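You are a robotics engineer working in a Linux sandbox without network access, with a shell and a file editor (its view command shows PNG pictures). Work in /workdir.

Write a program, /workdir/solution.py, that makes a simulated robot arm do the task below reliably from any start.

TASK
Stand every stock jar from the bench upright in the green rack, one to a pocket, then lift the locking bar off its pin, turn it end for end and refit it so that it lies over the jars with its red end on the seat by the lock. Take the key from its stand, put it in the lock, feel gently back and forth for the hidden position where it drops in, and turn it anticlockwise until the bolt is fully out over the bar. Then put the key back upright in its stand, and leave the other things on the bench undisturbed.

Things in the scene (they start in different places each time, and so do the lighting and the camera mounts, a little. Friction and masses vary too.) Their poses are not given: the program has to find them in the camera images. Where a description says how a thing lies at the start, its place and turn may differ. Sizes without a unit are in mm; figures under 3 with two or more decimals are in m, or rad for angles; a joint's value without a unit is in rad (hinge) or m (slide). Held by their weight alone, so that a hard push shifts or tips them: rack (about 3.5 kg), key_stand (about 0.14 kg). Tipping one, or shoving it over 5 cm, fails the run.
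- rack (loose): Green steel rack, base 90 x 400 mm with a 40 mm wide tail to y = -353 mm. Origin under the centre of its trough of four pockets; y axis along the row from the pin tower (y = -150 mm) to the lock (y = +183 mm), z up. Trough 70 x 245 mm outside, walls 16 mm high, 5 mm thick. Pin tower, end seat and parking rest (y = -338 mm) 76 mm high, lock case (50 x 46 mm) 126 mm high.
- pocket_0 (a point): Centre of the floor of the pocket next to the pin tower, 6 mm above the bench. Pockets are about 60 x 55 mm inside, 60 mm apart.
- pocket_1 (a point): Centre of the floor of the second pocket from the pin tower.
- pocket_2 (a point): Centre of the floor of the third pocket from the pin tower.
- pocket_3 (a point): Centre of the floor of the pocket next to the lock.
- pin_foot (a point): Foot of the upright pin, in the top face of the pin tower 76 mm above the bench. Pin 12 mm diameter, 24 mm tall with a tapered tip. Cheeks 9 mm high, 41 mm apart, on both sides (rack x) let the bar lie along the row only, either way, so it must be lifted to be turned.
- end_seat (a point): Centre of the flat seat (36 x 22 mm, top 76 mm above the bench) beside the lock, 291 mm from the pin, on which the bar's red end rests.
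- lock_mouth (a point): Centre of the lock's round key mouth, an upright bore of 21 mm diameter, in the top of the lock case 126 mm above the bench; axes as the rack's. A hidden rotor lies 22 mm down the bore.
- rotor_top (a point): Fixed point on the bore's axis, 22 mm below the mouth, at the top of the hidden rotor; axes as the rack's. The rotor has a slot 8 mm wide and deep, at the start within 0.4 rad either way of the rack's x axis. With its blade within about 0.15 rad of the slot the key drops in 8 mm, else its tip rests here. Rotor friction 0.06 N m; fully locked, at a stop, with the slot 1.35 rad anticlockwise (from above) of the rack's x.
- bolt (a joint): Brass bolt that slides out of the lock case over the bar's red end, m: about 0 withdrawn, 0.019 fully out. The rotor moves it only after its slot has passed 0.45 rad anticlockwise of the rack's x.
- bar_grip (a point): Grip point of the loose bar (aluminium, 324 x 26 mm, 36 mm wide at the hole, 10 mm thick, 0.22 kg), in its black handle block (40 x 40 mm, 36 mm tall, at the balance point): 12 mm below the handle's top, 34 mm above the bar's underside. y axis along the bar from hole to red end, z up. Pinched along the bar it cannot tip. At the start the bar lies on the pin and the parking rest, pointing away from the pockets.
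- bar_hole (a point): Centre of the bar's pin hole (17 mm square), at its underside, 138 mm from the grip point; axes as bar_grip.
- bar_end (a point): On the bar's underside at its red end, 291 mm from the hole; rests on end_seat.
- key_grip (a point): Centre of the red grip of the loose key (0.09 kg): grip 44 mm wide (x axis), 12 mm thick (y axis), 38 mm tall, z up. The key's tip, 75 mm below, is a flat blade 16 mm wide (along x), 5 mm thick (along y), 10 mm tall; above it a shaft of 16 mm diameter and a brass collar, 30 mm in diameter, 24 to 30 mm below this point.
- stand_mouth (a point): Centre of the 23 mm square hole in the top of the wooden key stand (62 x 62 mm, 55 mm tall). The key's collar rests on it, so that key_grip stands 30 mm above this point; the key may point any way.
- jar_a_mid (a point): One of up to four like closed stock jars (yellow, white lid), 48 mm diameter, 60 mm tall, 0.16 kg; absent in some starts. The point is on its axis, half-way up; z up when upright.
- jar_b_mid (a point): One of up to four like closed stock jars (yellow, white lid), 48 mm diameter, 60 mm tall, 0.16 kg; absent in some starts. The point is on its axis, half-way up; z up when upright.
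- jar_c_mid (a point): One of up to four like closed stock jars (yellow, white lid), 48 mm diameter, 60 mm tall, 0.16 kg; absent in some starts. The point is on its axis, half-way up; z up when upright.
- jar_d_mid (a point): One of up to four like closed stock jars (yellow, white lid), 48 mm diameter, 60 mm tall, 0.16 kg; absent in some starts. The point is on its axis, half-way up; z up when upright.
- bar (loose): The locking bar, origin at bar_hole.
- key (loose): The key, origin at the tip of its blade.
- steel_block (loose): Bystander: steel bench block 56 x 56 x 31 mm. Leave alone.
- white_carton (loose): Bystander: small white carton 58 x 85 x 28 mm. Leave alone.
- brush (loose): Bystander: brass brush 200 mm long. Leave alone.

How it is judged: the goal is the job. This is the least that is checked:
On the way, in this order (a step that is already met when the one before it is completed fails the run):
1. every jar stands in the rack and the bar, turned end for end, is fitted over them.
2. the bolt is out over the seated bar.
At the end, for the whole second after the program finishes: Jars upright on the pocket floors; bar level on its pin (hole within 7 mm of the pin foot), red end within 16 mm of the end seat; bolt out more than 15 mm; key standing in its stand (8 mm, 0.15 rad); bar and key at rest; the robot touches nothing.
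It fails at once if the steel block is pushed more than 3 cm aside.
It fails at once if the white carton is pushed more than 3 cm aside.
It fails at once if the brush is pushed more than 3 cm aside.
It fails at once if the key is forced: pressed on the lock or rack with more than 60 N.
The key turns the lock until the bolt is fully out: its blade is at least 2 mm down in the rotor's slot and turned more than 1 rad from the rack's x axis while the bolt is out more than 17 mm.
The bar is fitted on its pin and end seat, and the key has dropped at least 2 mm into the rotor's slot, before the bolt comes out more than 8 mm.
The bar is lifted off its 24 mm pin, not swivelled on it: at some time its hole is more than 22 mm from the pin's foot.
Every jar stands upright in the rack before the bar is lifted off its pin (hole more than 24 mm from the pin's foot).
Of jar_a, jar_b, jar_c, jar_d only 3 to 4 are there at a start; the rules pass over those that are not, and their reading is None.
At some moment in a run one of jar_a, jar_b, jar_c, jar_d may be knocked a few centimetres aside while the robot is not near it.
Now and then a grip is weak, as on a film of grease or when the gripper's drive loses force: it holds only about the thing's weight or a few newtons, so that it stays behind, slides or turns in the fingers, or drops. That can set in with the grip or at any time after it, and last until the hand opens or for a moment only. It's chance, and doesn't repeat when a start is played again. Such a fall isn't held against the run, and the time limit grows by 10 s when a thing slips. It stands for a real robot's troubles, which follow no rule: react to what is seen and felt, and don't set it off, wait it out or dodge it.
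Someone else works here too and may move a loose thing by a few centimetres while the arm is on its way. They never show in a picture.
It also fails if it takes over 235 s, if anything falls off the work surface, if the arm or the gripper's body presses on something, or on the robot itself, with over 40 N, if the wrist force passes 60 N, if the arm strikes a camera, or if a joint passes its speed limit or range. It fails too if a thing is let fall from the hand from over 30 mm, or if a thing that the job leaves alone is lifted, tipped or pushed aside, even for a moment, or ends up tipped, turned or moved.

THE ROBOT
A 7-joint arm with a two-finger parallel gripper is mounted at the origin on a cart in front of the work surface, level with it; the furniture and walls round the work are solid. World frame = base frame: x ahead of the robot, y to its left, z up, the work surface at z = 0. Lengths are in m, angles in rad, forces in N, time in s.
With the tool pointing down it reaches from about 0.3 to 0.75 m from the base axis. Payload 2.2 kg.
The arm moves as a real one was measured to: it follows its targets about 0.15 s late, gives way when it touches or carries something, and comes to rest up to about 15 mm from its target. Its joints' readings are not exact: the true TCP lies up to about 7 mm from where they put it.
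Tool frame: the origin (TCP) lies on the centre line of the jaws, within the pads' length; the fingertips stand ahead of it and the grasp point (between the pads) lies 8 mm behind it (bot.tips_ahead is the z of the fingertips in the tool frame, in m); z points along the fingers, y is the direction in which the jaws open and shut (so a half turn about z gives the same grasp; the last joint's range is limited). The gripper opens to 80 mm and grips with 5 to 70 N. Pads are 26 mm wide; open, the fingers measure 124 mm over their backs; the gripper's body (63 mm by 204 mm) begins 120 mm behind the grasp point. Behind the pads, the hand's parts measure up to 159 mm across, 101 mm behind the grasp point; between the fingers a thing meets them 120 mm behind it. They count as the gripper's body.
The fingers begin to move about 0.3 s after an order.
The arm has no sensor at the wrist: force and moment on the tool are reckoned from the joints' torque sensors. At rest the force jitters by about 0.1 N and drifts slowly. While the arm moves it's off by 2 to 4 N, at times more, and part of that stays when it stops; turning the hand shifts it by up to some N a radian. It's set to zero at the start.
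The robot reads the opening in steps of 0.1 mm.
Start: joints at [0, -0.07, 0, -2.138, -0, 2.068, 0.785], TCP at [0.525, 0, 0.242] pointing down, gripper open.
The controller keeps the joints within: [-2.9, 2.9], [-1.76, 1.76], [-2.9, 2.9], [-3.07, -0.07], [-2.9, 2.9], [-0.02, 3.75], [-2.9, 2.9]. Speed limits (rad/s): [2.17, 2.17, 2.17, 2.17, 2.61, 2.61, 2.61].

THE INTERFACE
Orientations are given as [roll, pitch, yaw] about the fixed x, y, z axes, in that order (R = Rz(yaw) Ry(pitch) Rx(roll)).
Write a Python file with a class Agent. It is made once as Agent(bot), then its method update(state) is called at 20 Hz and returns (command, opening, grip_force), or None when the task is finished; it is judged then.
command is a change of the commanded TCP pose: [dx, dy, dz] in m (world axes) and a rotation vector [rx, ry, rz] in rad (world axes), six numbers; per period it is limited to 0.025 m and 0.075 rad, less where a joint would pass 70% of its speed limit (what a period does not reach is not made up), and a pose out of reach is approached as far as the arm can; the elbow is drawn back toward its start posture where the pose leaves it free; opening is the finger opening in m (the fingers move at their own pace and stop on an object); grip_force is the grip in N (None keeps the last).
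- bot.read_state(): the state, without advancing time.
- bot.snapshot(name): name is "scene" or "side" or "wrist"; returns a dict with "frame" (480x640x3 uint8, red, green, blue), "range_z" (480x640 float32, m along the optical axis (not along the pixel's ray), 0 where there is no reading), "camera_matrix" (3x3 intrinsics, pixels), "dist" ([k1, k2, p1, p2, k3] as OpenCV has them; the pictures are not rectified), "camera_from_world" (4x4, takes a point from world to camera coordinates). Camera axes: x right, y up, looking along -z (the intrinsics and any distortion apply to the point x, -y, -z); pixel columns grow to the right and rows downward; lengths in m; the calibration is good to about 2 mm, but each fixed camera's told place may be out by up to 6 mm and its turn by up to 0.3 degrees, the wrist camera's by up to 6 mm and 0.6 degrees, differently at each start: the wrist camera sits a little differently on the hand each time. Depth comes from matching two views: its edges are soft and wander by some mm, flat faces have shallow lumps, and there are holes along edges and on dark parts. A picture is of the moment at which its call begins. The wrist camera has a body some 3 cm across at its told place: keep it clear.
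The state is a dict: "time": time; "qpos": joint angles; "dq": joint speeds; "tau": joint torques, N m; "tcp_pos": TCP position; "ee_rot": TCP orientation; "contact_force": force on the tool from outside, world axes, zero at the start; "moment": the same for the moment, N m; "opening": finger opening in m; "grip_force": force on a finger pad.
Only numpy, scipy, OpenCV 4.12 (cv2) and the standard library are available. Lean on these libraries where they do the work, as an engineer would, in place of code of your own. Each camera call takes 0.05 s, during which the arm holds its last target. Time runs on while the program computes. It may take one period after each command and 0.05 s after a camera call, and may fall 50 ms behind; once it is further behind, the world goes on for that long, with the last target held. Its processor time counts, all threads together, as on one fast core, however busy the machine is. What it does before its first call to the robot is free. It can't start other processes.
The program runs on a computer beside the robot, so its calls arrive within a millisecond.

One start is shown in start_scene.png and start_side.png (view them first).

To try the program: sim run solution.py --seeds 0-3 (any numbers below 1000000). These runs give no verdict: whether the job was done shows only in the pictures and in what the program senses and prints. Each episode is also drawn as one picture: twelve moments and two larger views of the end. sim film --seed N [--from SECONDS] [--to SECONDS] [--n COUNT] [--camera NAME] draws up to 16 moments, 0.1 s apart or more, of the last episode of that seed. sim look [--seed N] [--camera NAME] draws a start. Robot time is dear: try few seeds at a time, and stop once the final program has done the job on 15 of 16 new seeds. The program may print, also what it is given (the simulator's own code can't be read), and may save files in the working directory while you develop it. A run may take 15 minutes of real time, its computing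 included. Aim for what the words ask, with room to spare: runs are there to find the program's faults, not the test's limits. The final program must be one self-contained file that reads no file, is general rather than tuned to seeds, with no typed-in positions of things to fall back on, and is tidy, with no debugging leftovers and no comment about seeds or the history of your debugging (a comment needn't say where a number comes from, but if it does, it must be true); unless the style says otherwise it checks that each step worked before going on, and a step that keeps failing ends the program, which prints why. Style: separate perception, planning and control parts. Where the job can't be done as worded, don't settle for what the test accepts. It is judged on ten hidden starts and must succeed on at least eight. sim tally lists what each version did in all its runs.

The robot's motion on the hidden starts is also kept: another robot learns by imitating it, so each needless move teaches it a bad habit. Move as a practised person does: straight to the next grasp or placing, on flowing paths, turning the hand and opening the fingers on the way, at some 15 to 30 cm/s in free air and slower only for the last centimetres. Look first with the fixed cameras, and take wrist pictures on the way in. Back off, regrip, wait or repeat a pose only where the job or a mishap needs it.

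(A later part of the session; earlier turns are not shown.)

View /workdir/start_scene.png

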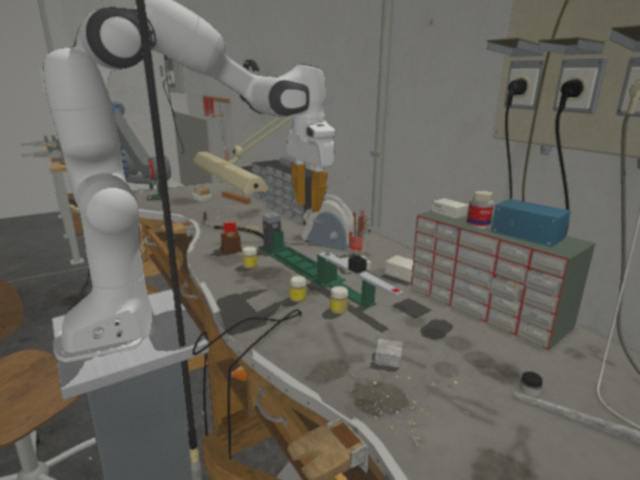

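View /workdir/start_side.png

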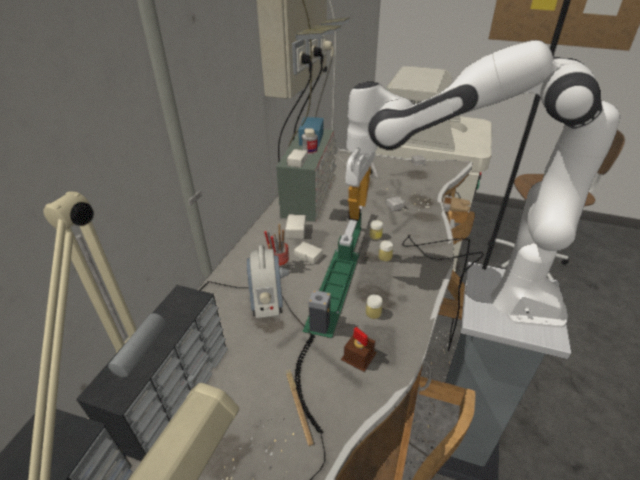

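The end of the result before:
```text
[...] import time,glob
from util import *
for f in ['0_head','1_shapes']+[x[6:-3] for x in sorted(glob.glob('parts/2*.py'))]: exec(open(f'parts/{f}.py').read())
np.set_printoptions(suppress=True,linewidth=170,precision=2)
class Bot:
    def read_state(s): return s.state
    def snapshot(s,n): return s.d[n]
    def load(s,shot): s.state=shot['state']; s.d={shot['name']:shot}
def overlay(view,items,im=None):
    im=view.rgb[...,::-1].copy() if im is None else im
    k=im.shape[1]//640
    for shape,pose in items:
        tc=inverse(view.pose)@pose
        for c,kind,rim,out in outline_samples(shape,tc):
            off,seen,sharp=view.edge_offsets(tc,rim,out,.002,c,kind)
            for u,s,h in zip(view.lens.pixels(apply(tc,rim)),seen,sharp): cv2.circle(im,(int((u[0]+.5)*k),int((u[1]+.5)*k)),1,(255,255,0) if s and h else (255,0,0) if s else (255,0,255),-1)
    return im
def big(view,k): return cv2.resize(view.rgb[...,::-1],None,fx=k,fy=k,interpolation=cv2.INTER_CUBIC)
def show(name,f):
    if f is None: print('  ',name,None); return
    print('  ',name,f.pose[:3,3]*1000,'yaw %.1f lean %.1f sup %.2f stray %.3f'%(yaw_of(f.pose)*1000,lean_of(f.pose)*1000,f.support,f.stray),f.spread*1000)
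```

```bash
cd /workdir && sed -n 62,100p parts/2a_view.py; cat dev/util.py dev/sum.py dev/shots.py dev/pl.py; ls -la data | head -50; sim tally; sim --help
```

```text
        self.move_to(pose)

    def in_frame(self, pose):
        """The points in the frame of this pose."""
        return cv2.transform(self.points[None], inverse(pose)[:3])[0]

    def move_to(self, pose):
        self.points, self.pose = self.in_frame(self.pose @ inverse(pose)), pose

    def keep(self, chosen):
        chosen = np.flatnonzero(chosen)
        self.points, self.colours = self.points.take(chosen, 0), self.colours.take(chosen)

    def without(self, things):
        """A copy without the points that lie on these (shape, pose) pairs."""
        view = copy.copy(self)
        for shape, pose in things:
            local = view.in_frame(pose)
            close = np.flatnonzero(np.all((local > shape.low - 0.004) & (local < shape.high + 0.004), 1))
            theirs = np.zeros(len(local), bool)
            theirs[close] = shape.distance(local[close])[0] < 0.003
            view.keep(~theirs)
        return view

    def near(self, place, radius, colours=0xFF, above=0.004):
        """The points of these colours within a horizontal radius of a place."""
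        x, y, z = self.points.T
        return self.points[((x - place[0]) ** 2 + (y - place[1]) ** 2 < radius ** 2)
                           & (z > above) & (self.colours & colours > 0)]

    def bench_plane(self, about):
        """Slopes along x and y of the bench as seen, and its height at a place; or None."""
        points = self.near(about, 0.35, PLAIN, above=-0.02)[::7]
        points = points[points[:, 2] < 0.02].astype(float)
        if len(points) < 300:
            return None
        terms = np.c_[points[:, :2] - about[:2], np.ones(len(points))]
        miss = points[:, 2] - np.median(points[:, 2])
        for _ in range(4):
import pickle,cv2,numpy as np
def rays(d):
    u,v=np.meshgrid(np.arange(640.),np.arange(480.))
    p=cv2.undistortPoints(np.stack([u,v],-1).reshape(-1,1,2),d['camera_matrix'],np.array(d['dist'])).reshape(480,640,2)
    return np.dstack([p[...,0],-p[...,1],-np.ones((480,640))])
def cloud(d):
    T=np.linalg.inv(d['camera_from_world'])
    P=rays(d)*d['range_z'][...,None]
    return P@T[:3,:3].T+T[:3,3], d['range_z']>0
def top(d,x0=.1,x1=1.0,y0=-.7,y1=.7,res=.002,zmax=.5):
    P,ok=cloud(d); ok&=(P[...,2]<zmax)&(P[...,2]>-.05)
    p=P[ok]; c=d['frame'][ok]; o=np.argsort(p[:,2]); p=p[o]; c=c[o]
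    H,W=int((x1-x0)/res),int((y1-y0)/res)
    r=((x1-p[:,0])/res).astype(int); q=((y1-p[:,1])/res).astype(int)
    m=(r>=0)&(r<H)&(q>=0)&(q<W)
    im=np.zeros((H,W,3),np.uint8); h=np.full((H,W),-1.)
    im[r[m],q[m]]=c[m][:,::-1]; h[r[m],q[m]]=p[m,2]
    return im,h
def cm(h,a,b):
    im=cv2.applyColorMap(np.clip((h-a)/(b-a)*255,0,255).astype(np.uint8),cv2.COLORMAP_TURBO); im[h==-1]=0; return im
def plot(panels,fn,W=1800,H=220):
    ims=[]; cols=[(0,0,220),(0,160,0),(220,0,0),(0,160,220),(200,0,200),(120,120,0),(0,0,0)]
    for title,t,Y in panels:
        t=np.asarray(t,float); Y=np.asarray(Y,float).reshape(len(t),-1)
        im=np.full((H,W,3),255,np.uint8); a,b=np.nanmin(Y),np.nanmax(Y); b=max(b,a+1e-9)
        fx=lambda x:60+(x-t[0])/(t[-1]-t[0])*(W-70); fy=lambda y:H-18-(y-a)/(b-a)*(H-30)
        def ticks(a,b,n):
            s=10**np.floor(np.log10((b-a)/n)); s*=min((k for k in (1,2,5,10) if k*s>=(b-a)/n)); return np.arange(np.ceil(a/s)*s,b,s)
        for v in ticks(a,b,7): cv2.line(im,(60,int(fy(v))),(W,int(fy(v))),(220,)*3); cv2.putText(im,'%.4g'%round(v,6),(2,int(fy(v))+4),0,.4,(0,0,0))
        for v in ticks(t[0],t[-1],30): cv2.line(im,(int(fx(v)),0),(int(fx(v)),H-15),(220,)*3); cv2.putText(im,'%.4g'%v,(int(fx(v))-8,H-3),0,.4,(0,0,0))
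        for k in range(Y.shape[1]): cv2.polylines(im,[np.c_[fx(t),fy(Y[:,k])].astype(np.int32)],False,cols[k%7],1,cv2.LINE_AA)
        cv2.putText(im,title,(70,14),0,.5,(0,0,0)); ims.append(im)
    cv2.imwrite(fn,np.vstack(ims))
def tile(ims,fn,n=3):
    ims=list(ims); ims+=[ims[0]*0]*(-len(ims)%n)
    cv2.imwrite(fn,np.vstack([np.hstack(ims[i:i+n]) for i in range(0,len(ims),n)]))
def load(k):
    import glob,os
    fn=max(glob.glob('data/run_*.pkl'),key=os.path.getmtime) if k in (None,'last') else f'data/run_{k}.pkl'
    log,n,fits=pickle.load(open(fn,'rb')); shots=[]
    for i in range((n+19)//20): shots+=pickle.load(open(fn+'.%d'%i,'rb'))
    for s in shots: s['range_z']=s['range_z'].astype(np.float32)/2e4
    return log,shots,fits
import sys
from pt import *
ims=[]
for k in sys.argv[1:]:
    log,shots,fits=load(k); g=lambda k:np.array([l[k] for l in log]); t=g('time')
    weak=[(round(l['time'],2),round(l['grip_force'],1),round(l['opening']*1000,1)) for a,l in zip(log,log[1:]) if l['order']==0 and a['grip_force']>l['grip_force']+2]
    print(k,'weak',weak[:12]); print('   bad',[(round(shots[f[0]]['state']['time'],1),f[1],None if f[3] is None else np.round(f[3][1:4],2).tolist()) for f in fits if shots[f[0]]['name']=='wrist' and (f[3] is None or not Fit(*f[3]).good)])
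    s=[s for s in shots if s['name']=='scene'][-1]; r=[f[3][0] for f in fits if f[1]=='RACK' and f[3]][-1]; u=Lens(s,8).pixels(apply(s['camera_from_world'],apply(r,END_SEAT+UP*.02))).astype(int)
    ims.append(cv2.resize(s['frame'][u[1]-30:u[1]+30,u[0]-40:u[0]+40,::-1],(640,480),interpolation=cv2.INTER_CUBIC))
tile(ims,'pics/c.png')
import sys
from pt import *
log,shots,fits=load(sys.argv[1]); a,b=(float(x) for x in sys.argv[2:4]); ims=[]
SH=dict(RACK=RACK,JAR=JAR,BAR=BAR,KEY=KEY,STAND=STAND)
for i,s in enumerate(shots):
    t=s['state']['time']
    if a<=t<=b and (s['name']=='wrist' or 'all' in sys.argv):
        F=[f for f in fits if f[0]==i]; im=s['frame'][...,::-1].copy(); print('t %.2f'%t,s['name'])
        for _,n,guess,f,vp,hand in F:
            if f is None: print('   ',n,None); continue
            f=Fit(*f); print('   ',n,'good' if f.good else 'BAD',f.pose[:3,3]*1000,'d',twist_between(guess,f.pose)*1000,'sup %.2f stray %.2f hol %.2f'%f[1:4],f.spread[:2]*1000)
            if s['name']=='wrist': overlay(View(s,Lens(s,2),vp),[(SH[n],f.pose)],im)
        cv2.putText(im,'%.2f'%t,(5,20),0,.7,(0,255,255),2); ims.append(im)
if ims: tile(ims[:12],'pics/b.png')
import sys
from util import *
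log,shots,fits=load(sys.argv[1]); a,b=(float(x) for x in sys.argv[2:4]) if len(sys.argv)>2 else (0,999)
log=[l for l in log if a<=l['time']<=b]; g=lambda k:np.array([l[k] for l in log]); t=g('time'); e=(g('here')-g('ref'))*1000
v=np.gradient(g('here'),t,axis=0)
plot([('z, yaw/20',t,np.c_[g('here')[:,2],g('ref')[:,2],g('here')[:,5]/20]),('vel, speed',t,np.c_[v[:,:3],np.linalg.norm(v[:,:3],axis=1)]),('err mm',t,np.clip(e[:,:3],-6,6)),('rot err',t,np.clip(e[:,3:],-30,30)),('F',t,g('contact_force')),('Mz',t,g('moment')[:,2]),('open,order,grip',t,np.c_[g('opening')*1000,g('order')*1000,g('grip_force')]),('cpu',t,np.minimum(g('cpu'),.2))],'pics/a.png',H=190)
w=None
for l in log:
    if l['where']!=w: w=l['where']; print('%.2f'%l['time'],w.split('/',1)[-1],end=' | ')
total 721064
drwxr-xr-x 2 agent agent     4096 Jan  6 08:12 .
drwxr-xr-x 6 agent agent     4096 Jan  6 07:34 ..
-rw-r--r-- 1 agent agent      626 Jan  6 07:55 arm.pkl
-rw-r--r-- 1 agent agent      626 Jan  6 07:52 arm_2939.pkl
-rw-r--r-- 1 agent agent      626 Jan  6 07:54 arm_67439.pkl
-rw-r--r-- 1 agent agent      626 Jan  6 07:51 arm_70098.pkl
-rw-r--r-- 1 agent agent      626 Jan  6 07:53 arm_78294.pkl
-rw-r--r-- 1 agent agent 44010880 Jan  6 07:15 explore.pkl
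-rw-r--r-- 1 agent agent   284916 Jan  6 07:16 joint.pkl
-rw-r--r-- 1 agent agent   593642 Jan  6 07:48 run_2939.pkl
-rw-r--r-- 1 agent agent 30739842 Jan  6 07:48 run_2939.pkl.0
-rw-r--r-- 1 agent agent 27665860 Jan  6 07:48 run_2939.pkl.1
-rw-r--r-- 1 agent agent   647099 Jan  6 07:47 run_67439.pkl
-rw-r--r-- 1 agent agent 30739842 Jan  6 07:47 run_67439.pkl.0
-rw-r--r-- 1 agent agent 27665896 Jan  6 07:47 run_67439.pkl.1
-rw-r--r-- 1 agent agent   605105 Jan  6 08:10 run_69548.pkl
-rw-r--r-- 1 agent agent 30739842 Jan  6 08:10 run_69548.pkl.0
-rw-r--r-- 1 agent agent 27665860 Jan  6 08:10 run_69548.pkl.1
-rw-r--r-- 1 agent agent   585929 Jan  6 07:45 run_70098.pkl
-rw-r--r-- 1 agent agent 30739839 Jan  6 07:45 run_70098.pkl.0
-rw-r--r-- 1 agent agent 21517960 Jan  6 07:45 run_70098.pkl.1
-rw-r--r-- 1 agent agent   643443 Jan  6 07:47 run_78091.pkl
-rw-r--r-- 1 agent agent 30739842 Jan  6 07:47 run_78091.pkl.0
-rw-r--r-- 1 agent agent 29202836 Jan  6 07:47 run_78091.pkl.1
-rw-r--r-- 1 agent agent   636610 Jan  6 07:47 run_78294.pkl
-rw-r--r-- 1 agent agent 30739842 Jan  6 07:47 run_78294.pkl.0
-rw-r--r-- 1 agent agent 26128920 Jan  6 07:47 run_78294.pkl.1
-rw-r--r-- 1 agent agent   668816 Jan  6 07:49 run_79676.pkl
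-rw-r--r-- 1 agent agent 30739842 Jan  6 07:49 run_79676.pkl.0
-rw-r--r-- 1 agent agent 30739845 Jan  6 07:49 run_79676.pkl.1
-rw-r--r-- 1 agent agent  6148230 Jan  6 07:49 run_79676.pkl.2
-rw-r--r-- 1 agent agent   674650 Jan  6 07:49 run_84909.pkl
-rw-r--r-- 1 agent agent 30739836 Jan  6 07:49 run_84909.pkl.0
-rw-r--r-- 1 agent agent 30739809 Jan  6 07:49 run_84909.pkl.1
-rw-r--r-- 1 agent agent   981041 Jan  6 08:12 run_95578.pkl
-rw-r--r-- 1 agent agent 30739839 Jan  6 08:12 run_95578.pkl.0
-rw-r--r-- 1 agent agent 30739806 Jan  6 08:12 run_95578.pkl.1
-rw-r--r-- 1 agent agent 30739815 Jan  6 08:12 run_95578.pkl.2
-rw-r--r-- 1 agent agent 27665860 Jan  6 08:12 run_95578.pkl.3
-rw-r--r-- 1 agent agent 43028948 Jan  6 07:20 shots_cal.pkl
-rw-r--r-- 1 agent agent  6453413 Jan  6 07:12 start_0.pkl
-rw-r--r-- 1 agent agent  6453413 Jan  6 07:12 start_1.pkl
-rw-r--r-- 1 agent agent  6453413 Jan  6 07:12 start_2.pkl
-rw-r--r-- 1 agent agent  6453413 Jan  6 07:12 start_3.pkl
-rw-r--r-- 1 agent agent  6453413 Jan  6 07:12 start_4.pkl
-rw-r--r-- 1 agent agent  6453413 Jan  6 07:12 start_5.pkl
-rw-r--r-- 1 agent agent  6453413 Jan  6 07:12 start_6.pkl
-rw-r--r-- 1 agent agent  6453413 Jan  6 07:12 start_7.pkl
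version 1, dev/grab.py: 1 runs, on seeds 0; peak wrist force 0 N, highest fall 0 mm, largest shift of a thing to be left alone 0 mm
version 2, dev/grab.py: 7 runs, on seeds 1-7; peak wrist force 0 N, highest fall 0 mm, largest shift of a thing to be left alone 0 mm
version 3, dev/explore.py: 1 runs, on seeds 0; peak wrist force 28 N, highest fall 0 mm, largest shift of a thing to be left alone 0 mm
version 4, dev/run.py: 1 runs, on seeds 0; peak wrist force 15 N, highest fall 0 mm, largest shift of a thing to be left alone 0 mm
version 5, dev/run.py: 1 runs, on seeds 0; peak wrist force 11 N, highest fall 0 mm, largest shift of a thing to be left alone 0 mm
version 6, dev/run.py: 1 runs, on seeds 0; peak wrist force 11 N, highest fall 0 mm, largest shift of a thing to be left alone 0 mm
version 7, dev/run.py: 6 runs, on seeds 1-6; peak wrist force 8 N, highest fall 0 mm, largest shift of a thing to be left alone 0 mm
version 8, dev/run.py: 2 runs, on seeds 7-8; peak wrist force 7 N, highest fall 0 mm, largest shift of a thing to be left alone 0 mm
The program as it stands hasn't run.
usage: sim [-h] {run,look,film,tally} ...

positional arguments:
  {run,look,film,tally}

options:
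  -h, --help            show this help message and exit
```

```bash
cd /workdir && python3 dev/pl.py 95578; echo; python3 dev/sum.py 95578 69548 | cut -c1-2500; python3 dev/shots.py 95578 0 30 | cut -c1-170 | head -150
```

```text
0.00 travel/wait | 1.41 travel/look | 1.46 travel/wait | 1.81 travel/look | 1.86 take/wait | 2.71 travel/wait | 3.31 travel/look | 3.36 travel/wait | 3.86 travel/look | 3.91 lower/wait_for_path/wait | 4.26 lower/wait | 4.86 wait_until_open/wait | 5.41 look | 5.46 travel/wait | 6.06 travel/look | 6.11 travel/wait | 6.46 travel/look | 6.51 take/wait | 7.31 travel/wait | 7.46 travel/look | 7.51 travel/wait | 7.81 wait | 8.86 look_for/look | 9.06 look_for/wait_for_path/wait | 10.21 look_for/look | 10.26 look_for/wait_for_path/wait | 11.21 look_for/look | 11.26 look_for/wait_for_path/wait | 12.45 look_for/look | 12.50 wait | 12.80 look_for/look | 12.95 look_for/wait_for_path/wait | 13.75 look_for/look | 13.80 look_for/wait_for_path/wait | 14.78 look_for/look | 14.82 look_for/wait_for_path/wait | 15.99 look_for/look | 16.04 wait | 16.35 look_for/look | 16.55 look_for/wait_for_path/wait | 17.60 look_for/look | 17.65 look_for/wait_for_path/wait | 18.59 look_for/look | 18.64 travel/wait | 19.23 travel/look | 19.28 travel/wait | 19.63 travel/look | 19.68 take/wait | 20.53 travel/wait | 20.88 travel/look | 20.93 travel/wait | 21.43 travel/look | 21.48 lower/wait_for_path/wait | 21.73 lower/wait | 22.33 wait_until_open/wait | 22.88 look | 22.93 travel/wait | 23.83 travel/look | 23.88 travel/wait | 24.23 travel/look | 24.28 travel/wait | 24.53 travel/look | 24.58 take/wait | 25.48 travel/wait | 25.68 travel/look | 25.73 travel/wait | 26.23 travel/look | 26.28 travel/wait_for_path/wait | 26.68 travel/look | 26.73 travel/wait | 26.83 travel/look | 26.88 lower/wait_for_path/wait | 27.13 lower/wait | 27.73 wait_until_open/wait | 28.28 look | 28.33 travel/wait | 30.13 travel/look | 30.18 travel/wait | 30.53 travel/look | 30.58 take/wait | 31.38 travel/wait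 | 32.43 travel/look | 32.48 travel/wait | 32.98 travel/look | 33.03 travel/wait_for_path/wait | 33.48 travel/look | 33.53 wait | 34.13 travel/wait | 34.38 travel/look | 34.43 lower/wait_for_path/wait | 34.63 lower/wait | 35.23 wait_until_open/wait | 35.78 look | 35.83 travel/wait | 37.23 travel/look | 37.28 travel/wait | 37.63 travel/look | 37.68 take/wait | 38.38 travel/wait | 40.93 travel/look | 40.98 travel/wait | 41.43 travel/look | 41.48 lower/wait_for_path/wait | 41.63 lower/wait | 42.53 wait_until_open/wait | 42.98 look | 43.03 travel/wait | 44.58 travel/look | 44.63 travel/wait | 44.98 travel/look | 45.03 take/wait | 45.83 travel/wait | 47.88 travel/look | 47.93 travel/wait | 48.38 travel/look | 48.43 travel/wait_for_path/wait | 49.03 travel/look | 49.08 wait | 49.68 travel/wait | 49.93 travel/look | 49.98 travel/wait_for_path/wait | 50.48 travel/look | 50.53 travel/wait | 50.68 travel/look | 50.73 lower/wait_for_path/wait | 50.88 lower/wait | 52.23 look | 52.28 press | 55.23 wait_for_path/wait | 55.63 travel/wait | 56.38 travel/look | 56.43 travel/wait | 56.78 travel/look | 56.83 lower/wait_for_path/wait | 56.98 lower/wait | 58.28 wait_until_open/wait | 58.73 look | 58.78 wait | 59.63  | 
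95578 weak [(7.51, 13.2, 46.2), (7.76, 0.0, 40.6)]
   bad [(0.2, 'STAND', [0.82, 0.12, 0.01]), (10.3, 'JAR', [0.75, 0.11, 0.27]), (11.3, 'JAR', [0.72, 0.18, 0.0]), (11.3, 'JAR', [0.71, 0.24, 0.23]), (12.5, 'JAR', [0.93, 0.0, 0.67]), (12.5, 'JAR', [0.94, 0.0, 0.65]), (12.5, 'JAR', [0.66, 1.0, 0.49]), (12.5, 'JAR', [0.64, 1.0, 0.4]), (13.8, 'JAR', [0.73, 0.71, 0.33]), (13.8, 'JAR', [0.73, 0.07, 0.27]), (14.8, 'JAR', [0.74, 0.35, 0.19]), (14.8, 'JAR', [0.76, 0.35, 0.24]), (14.8, 'JAR', [0.75, 0.26, 0.25]), (14.8, 'JAR', [0.75, 0.35, 0.22]), (16.0, 'JAR', [0.54, 1.0, 0.03]), (16.0, 'JAR', [0.82, 0.0, 0.24]), (16.0, 'JAR', [0.65, 1.0, 0.53]), (16.0, 'JAR', [0.66, 1.0, 0.48]), (16.0, 'JAR', [0.83, 0.0, 0.17]), (17.6, 'JAR', [0.66, 0.27, 0.3]), (17.6, 'JAR', [0.69, 0.59, 0.28]), (17.6, 'JAR', [0.68, 0.56, 0.27]), (17.6, 'JAR', [0.68, 0.63, 0.27]), (17.6, 'JAR', [0.66, 0.32, 0.31]), (17.6, 'JAR', [0.66, 0.27, 0.31]), (18.6, 'JAR', [0.97, 0.18, 0.0]), (18.6, 'JAR', [0.78, 0.24, 0.29]), (23.9, 'JAR', None), (26.3, 'JAR', [0.98, 0.25, 0.0]), (26.3, 'JAR', [0.99, 0.25, 0.0]), (33.0, 'JAR', [0.99, 0.12, 0.0]), (33.0, 'JAR', [0.99, 0.12, 0.0])]
69548 weak [(28.38, 10.9, 11.5), (28.43, 6.5, 11.6)]
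   bad [(0.1, 'STAND', [0.74, 0.2, 0.12])]
t 0.20 wrist
    RACK good [546.82  33.21   0.29] d [ 5.71  4.96  0.22 -0.06 -0.19  9.59] sup 0.85 stray 0.00 hol 0.01 [0.1  0.31]
    RACK good [541.11  28.18   0.3 ] d [-5.71 -5.03  0.02  0.02  0.02 -9.31] sup 0.51 stray 0.03 hol 0.00 [0.75 1.32]
    RACK good [551.7   37.05   0.36] d [ 4.88  3.84  0.07 -0.1   0.03 10.67] sup 0.67 stray 0.00 hol 0.00 [1.05 1.37]
    STAND good [607.99 386.3   56.27] d [   2.74   -4.13    1.27   -0.11    0.04 -206.53] sup 0.97 stray 0.03 hol 0.00 [0.65 0.64]
    STAND BAD [607.01 389.88  56.17] d [  1.76  -0.54   1.17   0.11  -0.14 508.84] sup 0.82 stray 0.12 hol 0.01 [0.67 0.92]
    STAND good [607.99 386.37  56.21] d [  2.73  -4.05   1.21  -0.03  -0.05 340.92] sup 0.97 stray 0.03 hol 0.00 [0.64 0.68]
    KEY good [608.39 385.65  85.41] d [ 1.47 -5.02 -0.86 -0.06  0.01 55.72] sup 0.85 stray 0.01 hol 0.00 [1.67 0.87]
t 1.46 wrist
    JAR good [436.64 308.41  30.12] d [-2.61  4.75  0.12  0.26  0.45 10.93] sup 1.00 stray 0.00 hol 0.00 [0.32 0.35]
t 1.86 wrist
    JAR good [436.32 308.41  29.96] d [-0.33  0.   -0.15 -0.16 -0.05 -0.64] sup 0.99 stray 0.00 hol 0.08 [0.31 0.32]
t 3.36 wrist
    RACK good [545.52  34.76   0.14] d [-1.3   1.56 -0.15 -0.02 -0.03  3.27] sup 0.95 stray 0.08 hol 0.06 [0.82 0.26]
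    JAR good [422.9  241.57 104.44] d [-0.06 -0.66 -0.2  -2.49 -0.23 -0.01] sup 0.99 stray 0.00 hol 0.01 [0.31 0.3 ]
t 3.91 wrist
    RACK good [546.32  34.35   0.1 ] d [-0.5   1.14 -0.18 -0.07  0.06  2.02] sup 0.91 stray 0.04 hol 0.00 [0.17 0.24]
    JAR good [486.09 139.49 130.73] d [-0.03 -0.   -0.   -1.8  -0.16 -0.02] sup 0.99 stray 0.00 hol 0.03 [0.29 0.29]
t 5.46 wrist
    JAR good [536.94 124.67  36.03] d [ -0.23   0.61   0.05 -11.32  -5.98   5.04] sup 0.99 stray 0.00 hol 0.02 [0.33 0.27]
t 6.11 wrist
    JAR good [409.91 125.92  30.09] d [ -1.27   3.55   0.09  -0.18   0.68 -24.09] sup 1.00 stray 0.00 hol 0.00 [0.27 0.26]
t 6.51 wrist
    JAR good [409.48 125.48  29.86] d [-0.42 -0.44 -0.23 -1.02  0.03 27.87] sup 0.99 stray 0.00 hol 0.00 [0.26 0.26]
t 7.51 wrist
    RACK good [545.02  34.89   0.21] d [-1.3   0.54  0.11  0.11 -0.01 -1.11] sup 0.83 stray 0.04 hol 0.00 [0.56 0.39]
    JAR good [409.38 125.71  30.65] d [-0.06  0.01 -0.73 -2.2  -0.23 -0.01] sup 0.99 stray 0.00 hol 0.02 [0.24 0.29]
t 9.06 wrist
t 10.26 wrist
    JAR good [413.01 -94.29  30.07] d [   1.01   -9.23    4.75 -421.99  -75.76   -0.87] sup 1.00 stray 0.00 hol 0.00 [0.5  0.44]
    JAR good [413.   -94.23  30.12] d [ -0.01   0.06   0.06   0.46  -4.99 -24.66] sup 1.00 stray 0.00 hol 0.00 [0.67 0.42]
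    JAR good [412.76 -94.3   30.04] d [  -0.32  -16.22    4.47  299.45 -161.95   81.45] sup 1.00 stray 0.00 hol 0.00 [0.45 0.5 ]
    JAR good [413.03 -94.33  30.19] d [  0.27  -0.02   0.14  -3.62 -18.26 -41.12] sup 1.00 stray 0.00 hol 0.00 [0.55 0.52]
    JAR good [412.77 -94.41  29.98] d [   0.12  -12.66    3.91  -91.44 -132.38   -4.77] sup 1.00 stray 0.00 hol 0.00 [0.46 0.55]
    JAR good [413.01 -94.21  30.11] d [  0.25   0.2    0.12  13.95 -12.82   8.97] sup 1.00 stray 0.00 hol 0.00 [0.45 0.45]
    JAR good [412.95 -94.26  30.05] d [  4.32 -12.49   4.23 -79.44 261.66 -28.94] sup 1.00 stray 0.00 hol 0.00 [0.39 0.44]
    JAR good [412.93 -94.2   30.09] d [ -0.02   0.06   0.04   4.83   4.22 -24.74] sup 1.00 stray 0.00 hol 0.00 [0.41 0.59]
    JAR BAD [413.02 -87.56  30.65] d [  1.83 -12.35   6.33 244.27  38.39  -7.97] sup 0.75 stray 0.11 hol 0.27 [0.58 0.55]
    JAR good [412.81 -94.33  30.14] d [ -0.21  -6.77  -0.5  363.04 -39.43 -35.25] sup 1.00 stray 0.00 hol 0.00 [0.84 0.46]
    JAR good [412.99 -94.31  30.02] d [  5.43 -16.04   4.95 257.36 391.77  98.78] sup 1.00 stray 0.00 hol 0.00 [0.48 0.44]
    JAR good [412.89 -94.2   30.11] d [-0.1   0.11  0.09  5.02  4.09 18.91] sup 1.00 stray 0.00 hol 0.00 [0.49 0.44]
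t 11.26 wrist
    JAR good [412.53 -93.97  30.15] d [   2.2    -8.13    3.76 -436.01  -74.3   -19.14] sup 0.99 stray 0.00 hol 0.00 [0.72 0.55]
    JAR good [412.57 -94.02  30.25] d [ 0.04 -0.05  0.1  -5.09 -7.44 -8.91] sup 0.99 stray 0.00 hol 0.00 [0.55 0.58]
    JAR good [412.86 -93.85  30.16] d [  5.89 -11.3    3.27 -88.43 231.76  -0.7 ] sup 0.99 stray 0.00 hol 0.00 [0.51 1.07]
    JAR good [412.39 -94.05  30.25] d [ -0.47  -0.2    0.09 -11.51  23.19  -0.49] sup 0.99 stray 0.00 hol 0.00 [0.58 0.77]
    JAR good [412.55 -93.93  30.14] d [   1.56  -11.4     3.    -90.19 -154.82  -13.44] sup 0.99 stray 0.00 hol 0.00 [0.72 0.76]
    JAR good [412.49 -93.96  30.18] d [-0.06 -0.03  0.04 -3.2   4.57 -4.38] sup 0.99 stray 0.00 hol 0.00 [0.58 0.59]
    JAR BAD [411.93 -94.5   33.1 ] d [  6.04 -15.44   6.96  38.49 299.7  -80.6 ] sup 0.72 stray 0.18 hol 0.00 [0.93 0.79]
    JAR good [412.73 -93.98  30.23] d [  0.8    0.52  -2.86 238.11  46.6   15.91] sup 0.99 stray 0.00 hol 0.00 [0.96 0.83]
    JAR good [412.46 -93.97  30.16] d [   1.04  -15.1     3.52  277.14 -193.01   19.93] sup 0.99 stray 0.00 hol 0.00 [0.55 0.58]
    JAR good [412.58 -94.03  30.26] d [ 0.11 -0.06  0.1  -0.06 -0.02 -0.87] sup 0.99 stray 0.00 hol 0.00 [0.57 0.56]
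    JAR BAD [411.  -86.5  30. ] d [   1.48  -10.51    4.61  200.2  -100.89   18.74] sup 0.71 stray 0.24 hol 0.23 [0.72 0.73]
    JAR good [412.51 -94.01  30.03] d [  1.51  -7.51   0.03 390.93  94.52  -0.31] sup 0.99 stray 0.00 hol 0.00 [0.86 0.58]
t 12.50 wrist
    JAR BAD [423.41 -87.84  42.55] d [   3.07  -14.25   11.7  -605.62  238.77  285.28] sup 0.93 stray 0.00 hol 0.67 [1.46 3.04]
    JAR BAD [418.27 -86.64  46.92] d [-5.14  1.21  4.37  4.83 -8.89 26.95] sup 0.94 stray 0.00 hol 0.65 [4.55 5.54]
    JAR BAD [416.21 -97.14  32.83] d [   1.24  -25.21    1.23 -542.93  -81.62   22.99] sup 0.66 stray 1.00 hol 0.49 [2.49 1.08]
    JAR BAD [413.33 -97.29  35.55] d [ -2.87  -0.15   2.72  61.6   27.9  -60.26] sup 0.64 stray 1.00 hol 0.40 [2.53 1.5 ]
    JAR good [408.6  -93.07  31.53] d [ -10.63  -10.81    0.18 -427.29 -264.24  109.61] sup 0.93 stray 0.00 hol 0.00 [0.69 1.65]
    JAR good [409.86 -94.11  31.82] d [   1.26   -1.04    0.29  -70.76 -115.24   36.86] sup 0.96 stray 0.00 hol 0.00 [0.96 1.06]
    JAR good [412.14 -94.45  30.7 ] d [  0.79 -19.46  -1.65 247.05 392.36 -29.31] sup 0.96 stray 0.00 hol 0.00 [1.52 1.28]
    JAR good [411.52 -95.16  31.9 ] d [ -0.62  -0.71   1.2  -52.16   7.32   3.01] sup 0.96 stray 0.00 hol 0.00 [1.24 2.04]
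    JAR good [411.63 -94.13  30.87] d [  -0.78  -15.64   -2.22 -116.74  296.98  -15.78] sup 0.96 stray 0.00 hol 0.00 [0.64 1.89]
    JAR good [411.35 -94.23  31.27] d [-0.28 -0.1   0.39  1.29 21.12 -1.46] sup 0.96 stray 0.00 hol 0.00 [1.58 2.01]
    JAR good [409.86 -95.53  34.28] d [  -6.57  -17.06    0.93 -282.94   -7.14   62.66] sup 0.84 stray 0.00 hol 0.00 [1.   1.66]
    JAR good [410.57 -94.73  32.01] d [  0.71   0.8   -2.27 139.84 -54.51  -7.04] sup 0.96 stray 0.00 hol 0.00 [1.   1.69]
t 12.95 wrist
t 13.80 wrist
    JAR good [412.84 -94.3   29.7 ] d [  -0.11   -9.4     5.19 -423.05  -97.18   80.02] sup 0.99 stray 0.00 hol 0.00 [0.41 0.42]
    JAR good [412.6  -94.31  29.75] d [-0.24 -0.02  0.05 -0.17 10.68  0.28] sup 1.00 stray 0.00 hol 0.00 [0.75 0.45]
    JAR good [412.63 -94.33  29.55] d [  -1.41  -16.41    4.79  287.99 -176.76    5.75] sup 0.99 stray 0.00 hol 0.00 [0.48 0.43]
    JAR good [412.82 -94.29  29.74] d [  0.19   0.04   0.19   3.44 -13.34 -30.05] sup 1.00 stray 0.00 hol 0.01 [0.64 0.51]
    JAR good [412.62 -94.32  29.69] d [  -0.99  -12.74    4.43  -88.32 -127.06  -64.18] sup 0.99 stray 0.00 hol 0.02 [0.44 0.5 ]
    JAR good [412.63 -94.3   29.73] d [ 0.01  0.02  0.05 -1.45 -4.24 47.16] sup 1.00 stray 0.00 hol 0.00 [0.59 0.74]
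    JAR good [412.78 -94.32  29.72] d [   3.19  -12.72    4.71 -101.26  258.48   96.32] sup 0.99 stray 0.00 hol 0.02 [0.44 0.41]
    JAR good [412.65 -94.34  29.78] d [ -0.13  -0.02   0.07   0.67   8.01 -30.83] sup 1.00 stray 0.00 hol 0.02 [0.52 0.77]
    JAR good [412.76 -94.39  29.33] d [  4.24 -16.28   5.07 282.29 372.19 -70.36] sup 0.98 stray 0.00 hol 0.02 [0.42 0.45]
    JAR good [412.69 -94.28  29.71] d [-0.07  0.11  0.39  8.07  4.49 -6.15] sup 1.00 stray 0.00 hol 0.02 [0.54 0.72]
    JAR BAD [413.23 -90.52  28.17] d [   1.09  -15.48    4.66 -257.33  -16.65  -28.89] sup 0.73 stray 0.71 hol 0.33 [0.88 0.96]
    JAR BAD [413.57 -88.29  30.63] d [  0.33   2.23   2.46 404.18  21.62 -16.89] sup 0.73 stray 0.07 hol 0.27 [1.06 0.94]
t 14.82 wrist
    JAR good [412.41 -93.82  30.04] d [   2.65   -8.58    5.52 -420.8   -71.83    9.68] sup 1.00 stray 0.00 hol 0.00 [0.6  0.52]
    JAR good [412.28 -93.93  30.17] d [ -0.13  -0.11   0.12  -3.24 -10.52  -8.35] sup 1.00 stray 0.00 hol 0.00 [0.61 0.6 ]
    JAR good [412.47 -94.09  29.77] d [   1.63  -15.82    4.99  276.26 -191.7     3.2 ] sup 1.00 stray 0.00 hol 0.00 [0.55 0.68]
    JAR good [412.33 -93.94  30.17] d [-0.15  0.14  0.4  14.18  1.36 28.47] sup 1.00 stray 0.00 hol 0.00 [0.69 0.6 ]
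    JAR BAD [411.22 -90.85  31.43] d [  2.27 -15.46   7.9   63.13 -55.03  45.68] sup 0.74 stray 0.35 hol 0.19 [1.09 1.28]
    JAR BAD [411.65 -89.68  30.64] d [  0.43   1.17  -0.79 -35.46 -12.21   4.23] sup 0.76 stray 0.35 hol 0.24 [1.05 1.28]
    JAR good [412.5  -93.84  30.08] d [  6.1  -11.9    5.06 -82.58 266.16  -9.17] sup 1.00 stray 0.00 hol 0.00 [0.52 0.6 ]
    JAR good [412.36 -93.92  30.17] d [-0.14 -0.08  0.09 -1.29 -1.99 -1.34] sup 1.00 stray 0.00 hol 0.00 [0.59 1.  ]
    JAR BAD [411.86 -88.57  29.87] d [   6.54  -10.12    5.59 -254.87  204.75 -164.74] sup 0.75 stray 0.26 hol 0.25 [0.98 0.99]
    JAR BAD [412.89 -90.3   31.  ] d [  1.02  -1.73   1.13 -93.16  10.87 -20.31] sup 0.75 stray 0.35 hol 0.22 [1.85 1.9 ]
    JAR good [412.44 -93.89  30.07] d [   2.03  -11.96    4.79  -84.23 -133.99   16.43] sup 1.00 stray 0.00 hol 0.00 [0.5 0.6]
    JAR good [412.32 -93.88  30.13] d [ -0.13   0.01   0.07   5.49  -6.72 -25.68] sup 1.00 stray 0.00 hol 0.00 [0.79 0.73]
t 16.04 wrist
    JAR BAD [408.54 -99.16  29.12] d [ -13.85  -26.19   -0.54 -468.35  135.29  358.67] sup 0.54 stray 1.00 hol 0.03 [1.54 1.77]
    JAR BAD [408.71 -91.26  36.05] d [   0.17    7.9     6.93  573.76 -250.69   -1.46] sup 0.82 stray 0.00 hol 0.24 [2.87 2.27]
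    JAR BAD [416.35 -97.44  32.45] d [  -0.67  -26.13    2.04 -493.95 -117.99  134.43] sup 0.65 stray 1.00 hol 0.53 [3.06 1.18]
    JAR BAD [413.36 -95.66  32.79] d [ -2.99   1.78   0.34 135.72  47.4   -2.28] sup 0.66 stray 1.00 hol 0.48 [4.72 2.89]
    JAR good [409.1  -92.01  30.5 ] d [ -12.18  -10.37    0.34 -393.01 -271.62   22.47] sup 0.92 stray 0.00 hol 0.00 [0.71 1.48]
    JAR good [408.59 -92.19  31.06] d [ -0.51  -0.18   0.56 -17.49  43.89   3.93] sup 0.92 stray 0.00 hol 0.00 [1.04 1.64]
    JAR good [408.43 -92.12  34.75] d [ -10.05  -14.28    2.58 -361.73   21.59   64.37] sup 0.80 stray 0.00 hol 0.07 [1.53 2.34]
    JAR BAD [408.69 -90.83  34.91] d [  0.26   1.3    0.17 -72.64  28.9   -7.84] sup 0.83 stray 0.00 hol 0.17 [1.75 2.63]
    JAR good [408.46 -92.16  30.94] d [  -4.96  -10.96    0.27 -373.7   539.84   73.36] sup 0.92 stray 0.00 hol 0.00 [1.51 1.08]
    JAR good [408.51 -92.35  31.17] d [ 0.05 -0.18  0.23 -2.13 41.97 -0.88] sup 0.92 stray 0.00 hol 0.00 [1.59 0.91]
    JAR good [408.65 -94.89  34.35] d [ -13.46  -18.24    3.43 -112.34 -346.2   108.17] sup 0.87 stray 0.06 hol 0.00 [1.52 1.89]
    JAR good [411.28 -93.43  30.2 ] d [  2.63   1.46  -4.15 185.94 -84.39   7.73] sup 0.93 stray 0.00 hol 0.00 [1.86 2.  ]
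t 16.55 wrist
t 17.65 wrist
    JAR good [412.06 -93.51  29.83] d [   0.14  -10.34    3.86  -91.55 -107.02  -11.92] sup 0.98 stray 0.00 hol 0.00 [0.68 0.76]
    JAR good [412.36 -93.56  29.92] d [  0.3   -0.05   0.1   -3.89 -13.58 -19.67] sup 0.98 stray 0.00 hol 0.00 [0.71 0.69]
    JAR good [412.19 -93.57  29.83] d [   0.92   -7.1     4.62 -429.18  -64.07   79.38] sup 0.98 stray 0.00 hol 0.00 [0.71 0.59]
    JAR good [411.97 -93.52  29.87] d [-0.21  0.06  0.04  0.41  5.13 33.54] sup 0.98 stray 0.00 hol 0.00 [0.83 0.72]
    JAR BAD [412.45 -87.85  29.83] d [   0.1    -8.36    4.37 -276.17 -198.55   58.71] sup 0.66 stray 0.27 hol 0.30 [0.55 0.87]
    JAR BAD [412.87 -89.72  29.85] d [   0.42   -1.87    0.02 -174.24   38.22    0.69] sup 0.69 stray 0.59 hol 0.28 [1.13 0.73]
    JAR BAD [412.11 -89.37  29.53] d [   1.66  -12.74    5.32 -124.47 -106.49 -133.  ] sup 0.68 stray 0.56 hol 0.27 [0.79 0.78]
    JAR BAD [413.15 -91.71  31.34] d [  1.04  -2.34   1.8  -24.4  -33.45  22.11] sup 0.68 stray 0.63 hol 0.27 [0.94 0.92]
    JAR good [412.83 -93.59  29.9 ] d [   4.93  -10.4     4.19 -103.34  270.61   55.5 ] sup 0.98 stray 0.00 hol 0.02 [0.55 0.53]
    JAR good [412.52 -93.58  29.94] d [ -0.31   0.01   0.04  -0.41   6.65 -22.71] sup 0.98 stray 0.00 hol 0.00 [0.72 0.74]
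    JAR BAD [411.76 -86.56  29.35] d [   4.93   -6.88    4.39 -252.91  356.94 -134.24] sup 0.66 stray 0.32 hol 0.31 [0.85 1.05]
    JAR BAD [411.26 -87.65  30.12] d [ -0.5   -1.08   0.77 -37.31  29.43 -36.41] sup 0.66 stray 0.27 hol 0.31 [0.85 1.22]
t 18.64 wrist
    JAR good [427.38 187.66  29.96] d [   2.68  -16.2     0.57  -69.24 -145.68  -17.  ] sup 1.00 stray 0.00 hol 0.00 [0.34 0.49]
    JAR good [427.42 187.59  29.97] d [  0.03  -0.08   0.02  -2.23   1.73 -22.87] sup 1.00 stray 0.00 hol 0.00 [0.39 0.58]
    JAR good [427.37 187.64  29.96] d [   3.32  -12.91    1.32 -408.37  -78.62    4.69] sup 1.00 stray 0.00 hol 0.00 [0.49 0.35]
    JAR good [427.56 187.61  29.97] d [  0.19  -0.04   0.01  -2.55  -8.92 -10.36] sup 0.99 stray 0.00 hol 0.00 [0.53 0.39]
    JAR BAD [427.22 187.98  30.1 ] d [   6.54  -15.86    0.97  -70.82  256.57 -104.97] sup 0.97 stray 0.18 hol 0.00 [0.35 0.5 ]
    JAR good [427.35 187.6   29.97] d [  0.13  -0.38  -0.14  14.39  10.08 -27.1 ] sup 0.99 stray 0.00 hol 0.00 [0.37 0.53]
    JAR good [427.38 187.73  29.98] d [  -0.13  -12.34    2.59 -465.2  -443.59   -3.56] sup 1.00 stray 0.00 hol 0.00 [0.45 0.39]
    JAR good [427.51 187.62  29.97] d [  0.13  -0.11  -0.01 -19.74 -15.7   -6.91] sup 1.00 stray 0.00 hol 0.00 [0.42 0.49]
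    JAR BAD [431.17 190.81  30.33] d [   9.03   -6.84    3.69 -547.96  -15.21 -107.52] sup 0.78 stray 0.24 hol 0.29 [0.47 0.76]
    JAR good [427.42 187.65  29.96] d [  -3.75   -3.15   -0.36 -201.58  175.04  -16.08] sup 0.99 stray 0.00 hol 0.00 [0.53 0.34]
    JAR good [427.38 187.65  29.95] d [   7.73  -12.86    2.07 -413.53  392.46  -57.63] sup 1.00 stray 0.00 hol 0.00 [0.45 0.38]
    JAR good [427.36 187.63  29.97] d [ -0.03  -0.02   0.01  -2.12   6.04 -43.21] sup 1.00 stray 0.00 hol 0.00 [0.46 0.43]
t 19.28 wrist
    JAR good [427.93 187.39  30.06] d [ 0.37 -0.22  0.09 -1.14  0.18 58.05] sup 1.00 stray 0.00 hol 0.00 [0.29 0.29]
t 19.68 wrist
    JAR good [427.35 187.79  29.9 ] d [-0.59  0.4  -0.16 -0.7   0.88  4.36] sup 1.00 stray 0.00 hol 0.04 [0.28 0.25]
t 20.93 wrist
    RACK good [544.98  35.19  -0.07] d [-1.34  0.84 -0.17 -0.06 -0.08  0.68] sup 0.76 stray 0.06 hol 0.03 [0.46 0.29]
    JAR good [429.11 176.96  57.04] d [-0.23 -0.17 -0.1  -5.68  2.37 -0.02] sup 0.99 stray 0.00 hol 0.02 [0.24 0.25]
t 21.48 wrist
    RACK good [545.93  35.79   0.17] d [-0.39  1.43  0.06  0.18  0.11  6.32] sup 0.73 stray 0.02 hol 0.03 [0.15 0.78]
    JAR good [476.    73.93  85.17] d [ 0.03 -0.09  0.01 -5.32  0.25 -0.05] sup 0.99 stray 0.00 hol 0.00 [0.24 0.26]
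t 22.93 wrist
    JAR good [542.88  65.89  36.09] d [-0.    0.21 -0.03 -7.89 -5.14  3.34] sup 0.98 stray 0.00 hol 0.02 [0.24 0.22]
t 23.88 wrist
    JAR None
t 24.28 wrist
    JAR good [412.09 -94.29  29.79] d [-2.05  6.91 -0.21  0.04 -0.07 22.01] sup 0.99 stray 0.00 hol 0.02 [0.32 0.35]
```

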